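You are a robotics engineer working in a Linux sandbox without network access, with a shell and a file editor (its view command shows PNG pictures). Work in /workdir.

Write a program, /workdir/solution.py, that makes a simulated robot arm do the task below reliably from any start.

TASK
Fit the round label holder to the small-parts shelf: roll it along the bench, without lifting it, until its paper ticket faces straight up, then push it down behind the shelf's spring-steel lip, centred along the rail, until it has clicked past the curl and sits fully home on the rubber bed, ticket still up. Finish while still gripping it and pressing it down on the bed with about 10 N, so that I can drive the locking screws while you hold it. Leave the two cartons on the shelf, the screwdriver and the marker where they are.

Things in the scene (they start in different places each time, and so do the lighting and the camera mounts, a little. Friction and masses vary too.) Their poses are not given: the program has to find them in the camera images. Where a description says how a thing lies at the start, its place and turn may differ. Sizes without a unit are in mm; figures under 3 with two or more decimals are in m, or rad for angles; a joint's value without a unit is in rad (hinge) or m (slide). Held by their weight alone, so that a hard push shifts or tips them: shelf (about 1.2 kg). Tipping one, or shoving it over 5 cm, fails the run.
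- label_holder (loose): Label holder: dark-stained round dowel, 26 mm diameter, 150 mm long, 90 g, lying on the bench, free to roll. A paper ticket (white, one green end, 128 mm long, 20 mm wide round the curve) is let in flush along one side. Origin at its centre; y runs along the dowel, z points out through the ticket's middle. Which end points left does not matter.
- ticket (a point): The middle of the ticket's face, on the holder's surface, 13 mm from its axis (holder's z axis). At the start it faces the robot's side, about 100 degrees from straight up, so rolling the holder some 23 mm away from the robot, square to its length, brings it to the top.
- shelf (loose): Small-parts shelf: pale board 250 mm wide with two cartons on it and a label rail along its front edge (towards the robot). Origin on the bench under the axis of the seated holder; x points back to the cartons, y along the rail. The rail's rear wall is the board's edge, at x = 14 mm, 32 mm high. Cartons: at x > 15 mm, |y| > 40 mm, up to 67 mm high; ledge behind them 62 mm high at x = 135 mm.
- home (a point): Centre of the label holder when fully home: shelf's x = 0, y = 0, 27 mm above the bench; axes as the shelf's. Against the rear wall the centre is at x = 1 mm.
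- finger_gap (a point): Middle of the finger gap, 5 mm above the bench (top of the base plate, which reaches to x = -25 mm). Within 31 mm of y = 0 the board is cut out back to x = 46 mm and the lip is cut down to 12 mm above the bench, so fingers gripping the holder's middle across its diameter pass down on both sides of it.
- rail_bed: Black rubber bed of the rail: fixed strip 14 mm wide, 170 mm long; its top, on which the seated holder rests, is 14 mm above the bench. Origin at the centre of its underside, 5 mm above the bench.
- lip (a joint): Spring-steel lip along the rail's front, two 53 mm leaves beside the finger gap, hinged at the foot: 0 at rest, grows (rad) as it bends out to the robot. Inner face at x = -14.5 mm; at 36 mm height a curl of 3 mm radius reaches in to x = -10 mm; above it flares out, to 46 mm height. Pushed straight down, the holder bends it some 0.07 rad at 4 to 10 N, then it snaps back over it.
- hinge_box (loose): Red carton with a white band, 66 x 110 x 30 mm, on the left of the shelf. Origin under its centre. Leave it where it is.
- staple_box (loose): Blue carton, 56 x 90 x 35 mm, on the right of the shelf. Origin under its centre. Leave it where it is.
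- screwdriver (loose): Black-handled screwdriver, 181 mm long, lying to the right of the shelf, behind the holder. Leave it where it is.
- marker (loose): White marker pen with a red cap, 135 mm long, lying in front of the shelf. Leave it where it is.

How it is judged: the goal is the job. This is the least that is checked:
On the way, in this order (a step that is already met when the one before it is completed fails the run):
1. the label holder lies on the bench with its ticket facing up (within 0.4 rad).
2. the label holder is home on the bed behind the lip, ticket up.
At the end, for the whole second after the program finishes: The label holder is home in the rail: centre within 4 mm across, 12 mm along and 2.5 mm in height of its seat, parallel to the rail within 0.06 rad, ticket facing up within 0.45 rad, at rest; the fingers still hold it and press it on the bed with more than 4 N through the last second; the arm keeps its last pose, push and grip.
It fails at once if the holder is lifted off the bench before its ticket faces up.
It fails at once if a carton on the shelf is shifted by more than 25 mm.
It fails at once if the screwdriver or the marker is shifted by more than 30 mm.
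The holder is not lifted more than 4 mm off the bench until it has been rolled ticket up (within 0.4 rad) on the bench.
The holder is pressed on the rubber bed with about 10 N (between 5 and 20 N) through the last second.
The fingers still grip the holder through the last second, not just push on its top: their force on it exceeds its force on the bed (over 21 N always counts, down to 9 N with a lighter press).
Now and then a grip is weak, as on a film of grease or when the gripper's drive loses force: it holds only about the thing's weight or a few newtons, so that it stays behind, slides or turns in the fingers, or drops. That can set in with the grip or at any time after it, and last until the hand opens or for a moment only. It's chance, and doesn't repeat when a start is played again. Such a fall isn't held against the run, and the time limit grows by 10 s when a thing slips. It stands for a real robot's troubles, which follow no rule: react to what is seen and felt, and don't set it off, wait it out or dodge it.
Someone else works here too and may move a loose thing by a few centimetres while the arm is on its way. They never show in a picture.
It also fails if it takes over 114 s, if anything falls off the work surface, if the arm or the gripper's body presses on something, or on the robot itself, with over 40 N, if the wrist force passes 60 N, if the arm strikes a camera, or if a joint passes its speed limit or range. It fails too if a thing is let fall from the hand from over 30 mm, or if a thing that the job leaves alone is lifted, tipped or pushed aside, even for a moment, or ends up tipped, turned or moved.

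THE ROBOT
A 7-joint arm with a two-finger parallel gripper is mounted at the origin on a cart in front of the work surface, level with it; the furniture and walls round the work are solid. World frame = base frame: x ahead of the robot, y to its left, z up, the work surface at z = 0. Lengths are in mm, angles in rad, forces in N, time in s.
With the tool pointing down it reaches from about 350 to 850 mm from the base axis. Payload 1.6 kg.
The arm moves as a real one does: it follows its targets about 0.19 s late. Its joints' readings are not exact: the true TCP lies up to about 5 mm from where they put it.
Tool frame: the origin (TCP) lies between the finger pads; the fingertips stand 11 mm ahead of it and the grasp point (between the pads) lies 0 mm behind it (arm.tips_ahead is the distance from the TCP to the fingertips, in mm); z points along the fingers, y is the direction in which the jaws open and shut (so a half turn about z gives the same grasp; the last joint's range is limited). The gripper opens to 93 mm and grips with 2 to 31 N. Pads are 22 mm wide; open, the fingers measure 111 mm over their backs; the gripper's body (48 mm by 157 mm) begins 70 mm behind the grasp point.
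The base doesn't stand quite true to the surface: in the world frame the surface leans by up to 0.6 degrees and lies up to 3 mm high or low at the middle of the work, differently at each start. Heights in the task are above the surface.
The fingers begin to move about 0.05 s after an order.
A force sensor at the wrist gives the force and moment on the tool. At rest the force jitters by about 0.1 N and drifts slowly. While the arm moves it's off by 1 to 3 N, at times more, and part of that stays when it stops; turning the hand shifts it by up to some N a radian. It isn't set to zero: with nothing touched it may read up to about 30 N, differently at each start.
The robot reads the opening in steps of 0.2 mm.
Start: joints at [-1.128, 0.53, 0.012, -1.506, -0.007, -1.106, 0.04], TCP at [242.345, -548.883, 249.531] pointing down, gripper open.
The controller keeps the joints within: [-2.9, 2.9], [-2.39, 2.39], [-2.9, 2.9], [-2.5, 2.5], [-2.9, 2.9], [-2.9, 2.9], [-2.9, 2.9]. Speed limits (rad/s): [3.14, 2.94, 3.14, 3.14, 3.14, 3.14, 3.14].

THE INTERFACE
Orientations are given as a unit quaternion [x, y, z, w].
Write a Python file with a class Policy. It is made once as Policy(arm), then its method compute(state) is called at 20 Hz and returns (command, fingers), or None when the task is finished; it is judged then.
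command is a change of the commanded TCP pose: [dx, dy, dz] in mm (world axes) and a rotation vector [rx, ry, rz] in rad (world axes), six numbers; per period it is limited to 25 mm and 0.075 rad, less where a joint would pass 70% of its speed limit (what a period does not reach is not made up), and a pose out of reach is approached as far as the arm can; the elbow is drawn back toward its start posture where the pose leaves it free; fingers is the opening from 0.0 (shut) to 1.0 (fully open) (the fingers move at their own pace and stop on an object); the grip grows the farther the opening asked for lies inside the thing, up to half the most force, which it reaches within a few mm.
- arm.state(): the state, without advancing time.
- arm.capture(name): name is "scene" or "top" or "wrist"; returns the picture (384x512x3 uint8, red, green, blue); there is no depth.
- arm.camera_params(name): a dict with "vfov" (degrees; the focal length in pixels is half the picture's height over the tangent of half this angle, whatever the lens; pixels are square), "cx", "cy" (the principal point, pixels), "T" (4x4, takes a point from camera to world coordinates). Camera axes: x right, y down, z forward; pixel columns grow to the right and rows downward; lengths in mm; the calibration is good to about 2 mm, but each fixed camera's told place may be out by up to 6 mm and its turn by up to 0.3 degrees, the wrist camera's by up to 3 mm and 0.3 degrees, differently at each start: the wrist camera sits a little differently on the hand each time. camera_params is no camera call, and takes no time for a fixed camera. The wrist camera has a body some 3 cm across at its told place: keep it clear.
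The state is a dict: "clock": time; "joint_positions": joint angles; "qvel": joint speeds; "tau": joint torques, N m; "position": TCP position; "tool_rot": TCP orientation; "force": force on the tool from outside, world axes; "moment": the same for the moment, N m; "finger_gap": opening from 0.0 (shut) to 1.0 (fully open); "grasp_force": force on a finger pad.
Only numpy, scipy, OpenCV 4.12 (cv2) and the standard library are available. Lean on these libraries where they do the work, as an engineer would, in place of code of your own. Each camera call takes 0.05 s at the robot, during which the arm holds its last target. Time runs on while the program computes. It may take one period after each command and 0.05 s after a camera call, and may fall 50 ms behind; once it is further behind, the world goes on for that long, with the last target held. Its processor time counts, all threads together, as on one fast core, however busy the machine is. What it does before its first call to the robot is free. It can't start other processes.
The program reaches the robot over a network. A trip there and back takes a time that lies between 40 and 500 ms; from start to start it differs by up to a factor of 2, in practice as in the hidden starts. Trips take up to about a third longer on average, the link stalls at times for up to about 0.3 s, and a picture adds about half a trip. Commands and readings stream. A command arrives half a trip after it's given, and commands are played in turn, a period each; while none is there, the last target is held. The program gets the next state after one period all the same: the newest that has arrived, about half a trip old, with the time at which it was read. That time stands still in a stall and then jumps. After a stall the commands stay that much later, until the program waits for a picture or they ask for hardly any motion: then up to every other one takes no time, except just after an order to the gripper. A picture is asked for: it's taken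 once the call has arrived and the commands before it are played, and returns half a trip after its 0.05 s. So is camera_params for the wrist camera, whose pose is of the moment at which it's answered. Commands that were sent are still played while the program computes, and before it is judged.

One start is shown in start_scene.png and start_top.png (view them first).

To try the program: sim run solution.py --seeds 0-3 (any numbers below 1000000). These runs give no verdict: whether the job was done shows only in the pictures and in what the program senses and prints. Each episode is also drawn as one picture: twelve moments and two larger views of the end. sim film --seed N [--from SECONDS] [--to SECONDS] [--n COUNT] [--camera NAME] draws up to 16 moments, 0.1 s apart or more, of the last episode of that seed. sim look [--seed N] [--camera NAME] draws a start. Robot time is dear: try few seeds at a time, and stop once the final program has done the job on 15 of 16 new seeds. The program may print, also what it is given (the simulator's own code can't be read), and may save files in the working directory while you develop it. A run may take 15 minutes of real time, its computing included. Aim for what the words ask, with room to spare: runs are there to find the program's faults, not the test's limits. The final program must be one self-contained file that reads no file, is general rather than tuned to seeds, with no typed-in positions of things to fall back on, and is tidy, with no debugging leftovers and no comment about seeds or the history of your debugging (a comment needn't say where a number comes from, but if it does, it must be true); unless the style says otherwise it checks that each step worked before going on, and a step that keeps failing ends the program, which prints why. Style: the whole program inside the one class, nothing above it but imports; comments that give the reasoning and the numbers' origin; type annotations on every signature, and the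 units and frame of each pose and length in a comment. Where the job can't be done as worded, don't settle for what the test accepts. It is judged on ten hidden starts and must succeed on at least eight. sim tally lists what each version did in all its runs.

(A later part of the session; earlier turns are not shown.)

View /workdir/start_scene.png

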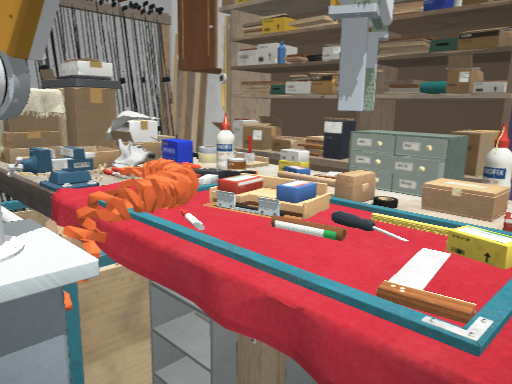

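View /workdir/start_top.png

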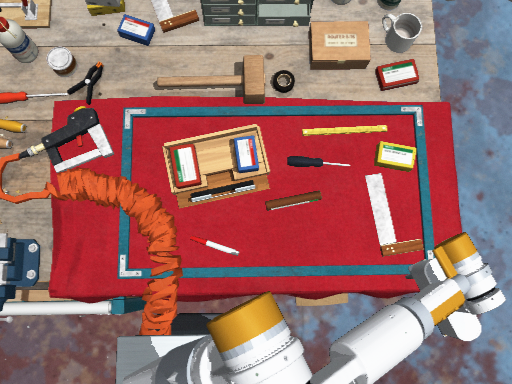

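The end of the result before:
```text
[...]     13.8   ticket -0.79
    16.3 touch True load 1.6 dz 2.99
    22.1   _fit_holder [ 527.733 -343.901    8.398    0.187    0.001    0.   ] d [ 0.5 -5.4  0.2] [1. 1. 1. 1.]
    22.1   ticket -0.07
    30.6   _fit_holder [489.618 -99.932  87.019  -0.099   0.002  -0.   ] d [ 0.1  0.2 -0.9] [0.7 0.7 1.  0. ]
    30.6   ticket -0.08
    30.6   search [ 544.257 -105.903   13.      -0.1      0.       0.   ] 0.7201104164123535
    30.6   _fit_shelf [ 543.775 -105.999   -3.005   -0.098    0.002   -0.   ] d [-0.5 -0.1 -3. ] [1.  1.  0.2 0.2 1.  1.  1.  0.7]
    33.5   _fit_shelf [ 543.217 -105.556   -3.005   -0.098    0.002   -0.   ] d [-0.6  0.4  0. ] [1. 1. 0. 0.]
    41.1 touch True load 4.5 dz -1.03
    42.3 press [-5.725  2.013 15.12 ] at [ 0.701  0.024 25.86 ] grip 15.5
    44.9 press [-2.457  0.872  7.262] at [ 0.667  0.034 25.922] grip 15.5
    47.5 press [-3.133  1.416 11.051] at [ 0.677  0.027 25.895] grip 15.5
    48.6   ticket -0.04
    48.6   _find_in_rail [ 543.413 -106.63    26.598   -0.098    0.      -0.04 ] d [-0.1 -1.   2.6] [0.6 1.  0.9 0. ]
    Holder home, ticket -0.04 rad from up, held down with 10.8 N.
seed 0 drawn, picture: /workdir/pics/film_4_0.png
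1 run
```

View /workdir/pics/film_4_0.png

```bash
cd /workdir; f=d/r876881068.pkl; python3 show.py $f; python3 lg.py $f 8 13 3; echo; python3 lg.py $f 33.5 50 4
```

View /workdir/m.png

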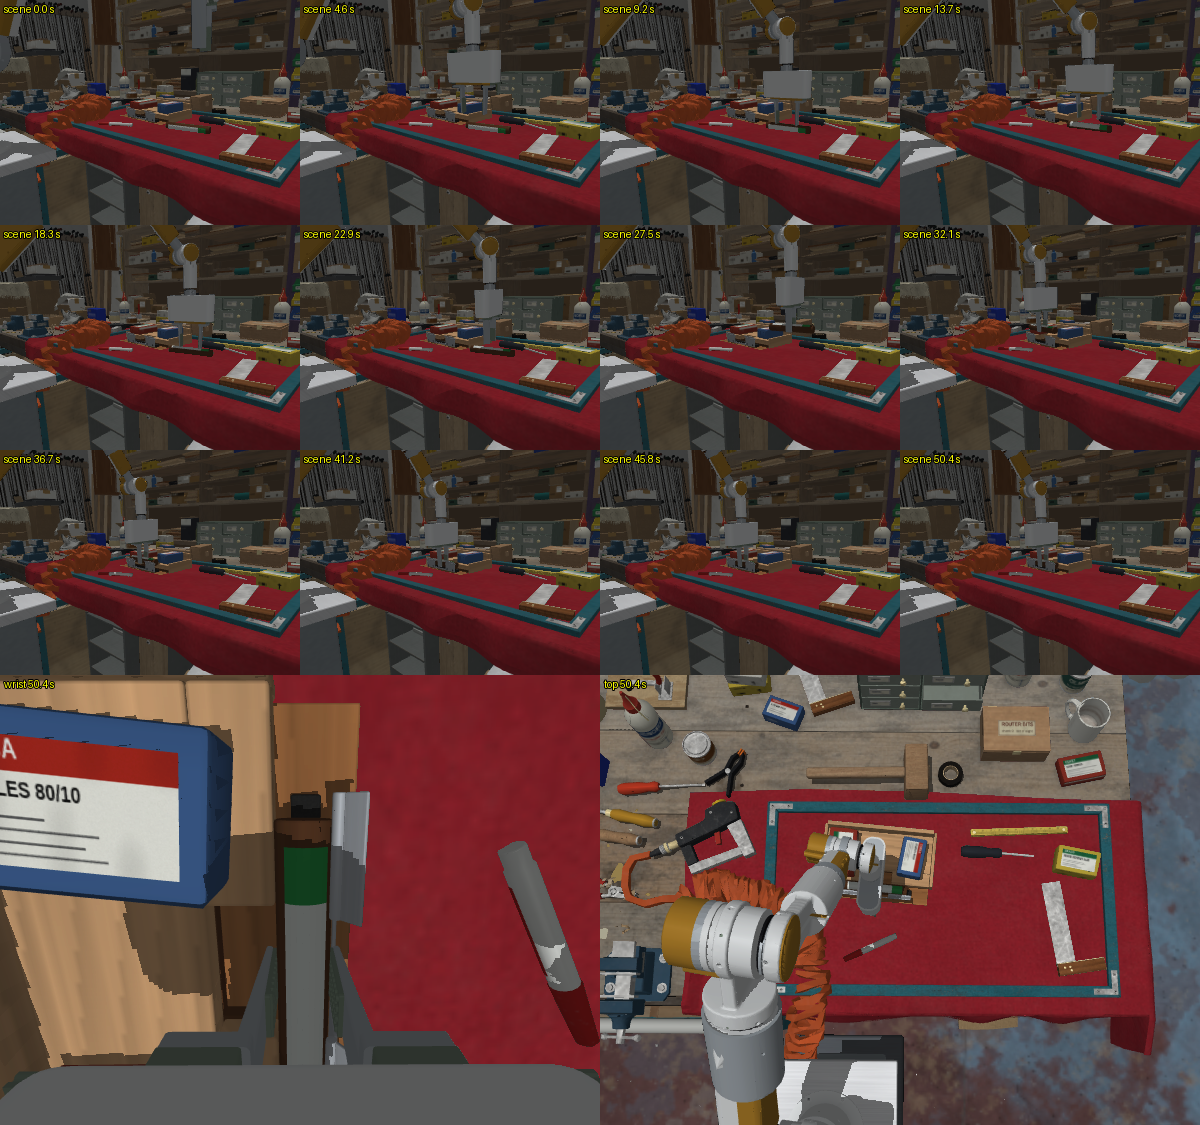

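```text
8.03 [ 498.8  -343.91   34.84] [-3.03 -0.28  6.61] [0. 0. 0.] 0.65 59.9 0.0
8.17 [ 498.8  -343.91   34.84] [-1.36 -0.31  4.  ] [-0.45 -0.03  0.22] 0.65 59.9 0.0
8.32 [ 498.8  -343.91   34.84] [-0.95 -0.22  0.8 ] [-0.52 -0.32  2.45] 0.65 59.9 1.1
8.47 [ 498.8  -343.91   34.84] [-0.22 -0.21  0.65] [-0.66  0.51  3.15] 0.65 59.9 1.4
8.59 [ 498.8  -343.91   34.84] [-0.02 -0.16  0.59] [-0.66  0.66  3.53] 0.65 59.9 1.7
8.76 [ 498.8  -343.91   34.64] [ 0.04 -0.15  0.58] [-0.74  0.94  4.88] 0.65 59.9 2.3
8.92 [ 499.08 -343.85   34.65] [-0.19 -0.21  0.49] [-1.02  0.89  5.47] 0.65 59.9 2.7
9.07 [ 500.53 -343.58   34.65] [-1.58 -0.5   0.49] [-0.95  0.98  5.59] 0.65 59.9 2.7
9.23 [ 503.03 -343.1    34.65] [-3.93 -1.02  0.57] [-1.26  1.89  8.48] 0.65 59.9 4.1
9.36 [ 506.29 -342.47   34.65] [-6.9  -1.61  0.72] [-0.96  1.71  7.04] 0.65 59.9 3.4
9.52 [ 509.92 -341.77   34.65] [-10.4   -2.29   0.65] [-1.09  1.78  7.7 ] 0.65 59.9 3.8
9.68 [ 513.47 -341.09   34.65] [-13.17  -2.82   0.68] [-1.13  1.58  7.93] 0.65 59.9 3.8
9.83 [ 516.52 -340.51   34.65] [-14.26  -3.01   0.71] [-1.07  1.83  8.23] 0.65 59.9 4.0
9.97 [ 518.7  -340.09   34.65] [-14.    -2.94   0.73] [-1.53  1.89  8.11] 0.65 59.9 4.1
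10.12 [ 519.75 -339.89   34.65] [-11.52  -2.4    0.76] [-0.96  2.37  8.58] 0.65 59.9 4.4
10.27 [ 519.82 -339.87   34.65] [-8.2  -1.74  0.81] [-1.26  2.11  9.  ] 0.65 60.1 4.6
10.36 [ 519.82 -339.87   34.65] [-6.09 -1.33  0.83] [-1.05  1.82  9.47] 0.65 60.1 4.7
10.58 [ 519.82 -339.87   34.65] [-1.76 -0.47  0.89] [-1.05  2.27 10.28] 0.65 60.1 5.1
10.72 [ 519.82 -339.87   34.92] [-0.14 -0.14  0.65] [-0.93  2.27 10.62] 0.65 60.1 5.2
10.87 [ 519.82 -339.87   35.62] [ 0.62  0.01 -0.04] [-0.96  2.35 10.25] 0.65 60.1 5.1
11.03 [ 519.82 -339.87   36.44] [ 0.76  0.03 -0.83] [-1.11  2.3  10.1 ] 0.65 60.1 5.0
11.18 [ 519.82 -339.87   37.02] [ 0.78  0.04 -1.42] [-1.    2.37  9.91] 0.65 60.1 4.9
11.31 [ 519.56 -339.92   37.92] [ 1.04  0.09 -2.29] [-1.03  2.21  9.1 ] 0.65 60.1 4.5
11.47 [ 516.61 -340.49   46.74] [  3.93   0.68 -11.  ] [-0.56  1.63  6.93] 0.65 60.1 3.5
11.61 [ 514.56 -340.88   52.84] [  5.73   1.07 -17.01] [-0.63  1.14  5.59] 0.65 60.1 2.8
11.78 [ 514.56 -340.88   52.84] [  5.37   1.04 -16.86] [-0.21  0.63  3.69] 0.65 59.9 1.7
11.89 [ 514.56 -340.88   52.84] [  5.11   1.02 -16.54] [0.11 0.02 0.62] 0.65 59.9 0.4
12.07 [ 514.56 -340.88   52.84] [  4.18   1.01 -11.63] [ 0.06  0.24 -0.28] 0.65 59.9 0.0
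12.19 [ 514.56 -340.88   52.84] [ 2.55  0.66 -4.78] [-0.23 -0.17  0.04] 0.65 59.9 0.0
12.37 [ 514.56 -340.88   52.84] [ 1.   -0.17  0.14] [-0.15  0.12  0.16] 0.65 59.9 0.0
12.53 [ 514.56 -340.88   52.84] [ 0.24 -0.    0.06] [-0.21  0.14 -0.07] 0.65 59.9 0.0
12.64 [ 514.56 -340.88   52.84] [-0.06 -0.16  0.08] [-0.15  0.08  0.17] 0.65 59.9 0.0
12.82 [ 514.56 -340.88   52.84] [-0.38 -0.35  0.08] [-0.03  0.15  0.06] 0.65 59.9 0.0
12.98 [ 514.56 -340.88   52.84] [-0.61 -0.44 -0.07] [-0.17  0.02  0.19] 0.65 59.9 0.0

33.58 [ 543.96 -106.26   66.56] [ 0.   -0.01  0.32] [0. 0. 0.] 0.00 25.6 15.5
33.79 [ 543.73 -106.07   60.03] [ 0.24 -0.17  6.85] [ 0.03 -0.11 -0.05] 0.00 25.6 15.5
33.94 [ 543.44 -105.85   52.16] [ 0.52 -0.38 14.72] [-0.01  0.   -0.28] 0.00 25.6 15.5
34.17 [ 543.4  -105.82   50.29] [ 0.7  -0.45 16.49] [-0.01 -0.19 -0.3 ] 0.00 25.6 15.5
34.38 [ 543.4  -105.82   49.09] [ 0.78 -0.32 13.29] [ 0.1  -0.34  0.1 ] 0.00 25.6 15.5
34.59 [ 543.4  -105.82   47.89] [-0.07 -0.07  6.86] [ 0.09 -0.26 -0.26] 0.00 25.6 15.5
34.75 [ 543.4  -105.82   46.69] [-0.15 -0.    4.91] [ 0.36 -0.01 -0.07] 0.00 25.6 15.5
34.93 [ 543.4  -105.82   45.49] [ 0.08 -0.    4.79] [ 0.36  0.03 -0.32] 0.00 25.6 15.5
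35.17 [ 543.4  -105.82   44.29] [0.03 0.01 4.38] [ 0.37 -0.27 -0.34] 0.00 25.6 15.5
35.38 [ 543.4  -105.82   43.09] [-0.    0.02  4.25] [ 0.33 -0.15 -0.1 ] 0.00 25.6 15.5
35.59 [ 543.4  -105.82   41.89] [-0.01  0.02  4.19] [ 0.18 -0.38 -0.26] 0.00 25.6 15.5
35.77 [ 543.4  -105.82   40.69] [-0.    0.01  4.33] [ 0.31 -0.31 -0.06] 0.00 25.6 15.5
35.96 [ 543.4  -105.82   39.49] [ 0.52 -0.06  4.58] [ 1.18 -0.2   0.79] 0.00 25.6 15.5
36.19 [ 543.4  -105.82   38.29] [ 1.06 -0.13  4.59] [ 2.82 -0.26  2.06] 0.00 25.6 15.5
36.33 [ 543.4  -105.82   37.09] [ 1.31 -0.17  5.07] [ 3.93 -0.54  2.35] 0.00 25.6 15.5
36.55 [ 543.4  -105.82   35.89] [ 0.91 -0.09  4.74] [ 4.97 -0.51  2.4 ] 0.00 25.6 15.5
36.78 [ 543.4  -105.82   34.69] [ 0.61 -0.03  4.38] [ 5.06 -0.65  1.97] 0.00 25.6 15.5
36.95 [ 543.4  -105.82   33.49] [-0.28  0.06  4.27] [ 4.66 -0.3   1.36] 0.00 25.6 15.5
37.19 [ 543.4  -105.82   32.29] [-0.52  0.09  4.05] [ 3.42 -0.44  1.99] 0.00 25.6 15.5
37.38 [ 543.4  -105.82   31.09] [-0.84  0.08  4.13] [ 2.17 -0.3   2.59] 0.00 25.6 15.5
37.59 [ 543.4  -105.82   30.79] [-1.14  0.07  3.01] [ 0.38 -0.28  2.4 ] 0.00 25.6 15.5
37.77 [ 543.4  -105.82   30.79] [-1.29  0.1   1.81] [-1.23 -0.21  1.97] 0.00 25.6 15.5
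37.98 [ 543.4  -105.82   30.79] [-1.33  0.13  0.57] [-2.56 -0.06  1.61] 0.00 25.6 15.5
38.15 [ 543.4  -105.82   30.79] [-1.34  0.16 -0.22] [-3.93  0.14  1.38] 0.00 25.6 15.5
38.39 [ 543.4  -105.82   30.59] [-0.89  0.08 -0.12] [-3.87  0.03  1.06] 0.00 25.6 15.5
38.53 [ 543.4  -105.82   30.19] [-0.88  0.08  0.26] [-4.45  0.29  1.95] 0.00 25.6 15.5
38.78 [ 543.4  -105.82   29.79] [-0.63  0.06  0.65] [-3.88 -0.16  0.9 ] 0.00 25.6 15.5
38.99 [ 543.4  -105.82   29.39] [-0.26  0.07  1.07] [-3.61 -0.06 -1.17] 0.00 25.6 15.5
39.17 [ 543.4  -105.82   28.99] [-0.07  0.05  1.46] [-3.9   0.2   0.11] 0.00 25.6 15.5
39.38 [ 543.4  -105.82   28.59] [0.16 0.03 1.61] [-4.23  0.46  1.51] 0.00 25.6 15.5
39.56 [ 543.4  -105.82   28.19] [0.15 0.03 1.49] [-4.19  0.38  1.1 ] 0.00 25.6 15.5
39.78 [ 543.4  -105.82   27.79] [0.16 0.02 1.44] [-4.85  0.53  1.21] 0.00 25.6 15.5
39.99 [ 543.4  -105.82   27.39] [ 0.42 -0.03  1.49] [-3.72  0.47  0.92] 0.00 25.6 15.5
40.20 [ 543.4  -105.82   26.99] [ 0.4  -0.04  1.5 ] [-3.93  0.65  0.93] 0.00 25.6 15.5
40.38 [ 543.4  -105.82   26.59] [ 0.4  -0.05  1.48] [-3.55  0.31  0.72] 0.00 25.6 15.5
40.56 [ 543.4  -105.82   26.19] [ 0.39 -0.05  1.46] [-2.85  0.24  0.71] 0.00 25.6 15.5
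40.79 [ 543.4  -105.82   25.79] [ 0.39 -0.02  1.39] [-2.44  0.36  0.66] 0.00 25.6 15.5
40.95 [ 543.4  -105.82   25.39] [ 0.37 -0.01  1.49] [-2.56  0.41  2.12] 0.00 25.6 15.5
41.19 [ 543.4  -105.82   25.77] [ 0.38 -0.    1.04] [-3.29  1.2   7.56] 0.00 25.6 15.5
41.39 [ 543.4  -105.82   25.77] [ 0.38 -0.01  1.  ] [-4.05  1.82 11.06] 0.00 25.6 15.5
41.58 [ 543.4  -105.82   25.77] [ 0.38 -0.01  0.98] [-5.    2.07 13.82] 0.00 25.6 15.5
41.77 [ 543.4  -105.82   25.77] [ 0.38 -0.01  0.98] [-5.02  2.14 14.  ] 0.00 25.6 15.5
41.99 [ 543.4  -105.82   25.77] [ 0.4  -0.01  0.98] [-5.21  2.48 14.77] 0.00 25.6 15.5
42.17 [ 543.4  -105.82   25.77] [ 0.4  -0.01  0.97] [-5.26  2.45 14.96] 0.00 25.6 15.5
43.12 [ 543.4  -105.82   25.77] [ 0.4  -0.01  0.96] [-5.65  2.49 16.12] 0.00 25.6 15.5
43.35 [ 543.4  -105.82   25.77] [ 0.38 -0.02  0.96] [-5.56  2.58 16.03] 0.00 25.6 15.5
43.58 [ 543.3  -105.81   26.04] [ 0.5  -0.01  0.7 ] [-5.59  2.55 16.06] 0.00 25.6 15.5
43.77 [ 543.   -105.78   26.82] [ 0.79 -0.06 -0.07] [-5.39  2.56 15.98] 0.00 25.6 15.5
43.88 [ 543.   -105.78   26.82] [ 0.79 -0.05 -0.08] [-5.5   2.46 15.96] 0.00 25.6 15.5
44.13 [ 543.   -105.78   26.82] [ 0.78 -0.05 -0.08] [-5.4   2.41 16.27] 0.00 25.6 15.5
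44.38 [ 543.   -105.78   26.82] [ 0.77 -0.04 -0.02] [-2.72  1.2   8.4 ] 0.00 25.6 15.5
44.57 [ 543.   -105.78   26.82] [ 0.77 -0.04  0.  ] [-2.26  1.12  7.18] 0.00 25.6 15.5
44.77 [ 543.   -105.78   26.82] [ 0.77 -0.04 -0.  ] [-2.24  1.02  7.03] 0.00 25.6 15.5
44.93 [ 543.   -105.78   26.82] [ 0.76 -0.04 -0.  ] [-2.1   1.24  6.91] 0.00 25.6 15.5
45.93 [ 543.   -105.78   26.82] [ 0.77 -0.05 -0.  ] [-2.21  1.27  7.13] 0.00 25.6 15.5
46.12 [ 543.   -105.78   26.82] [ 0.77 -0.04  0.  ] [-2.23  0.92  7.09] 0.00 25.6 15.5
46.33 [ 542.8  -105.76   26.36] [ 0.97 -0.06  0.46] [-2.13  1.    7.02] 0.00 25.6 15.5
46.47 [ 542.8  -105.76   26.36] [ 0.97 -0.06  0.46] [-1.9   1.02  6.97] 0.00 25.6 15.5
46.73 [ 542.8  -105.76   26.36] [ 0.98 -0.06  0.47] [-2.18  1.28  7.  ] 0.00 25.6 15.5
46.92 [ 542.8  -105.76   26.36] [ 0.96 -0.06  0.43] [-2.69  1.54 10.01] 0.00 25.6 15.5
47.12 [ 542.8  -105.76   26.36] [ 0.97 -0.07  0.43] [-3.03  1.74 10.81] 0.00 25.6 15.5
47.34 [ 542.8  -105.76   26.36] [ 0.96 -0.07  0.41] [-2.83  1.64 10.85] 0.00 25.6 15.5
48.21 [ 542.8  -105.76   26.36] [ 0.98 -0.06  0.43] [-2.73  1.32 10.56] 0.00 25.6 15.5
48.44 [ 542.8  -105.76   26.36] [ 0.97 -0.06  0.42] [-2.79  1.51 10.62] 0.00 25.6 15.5
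```

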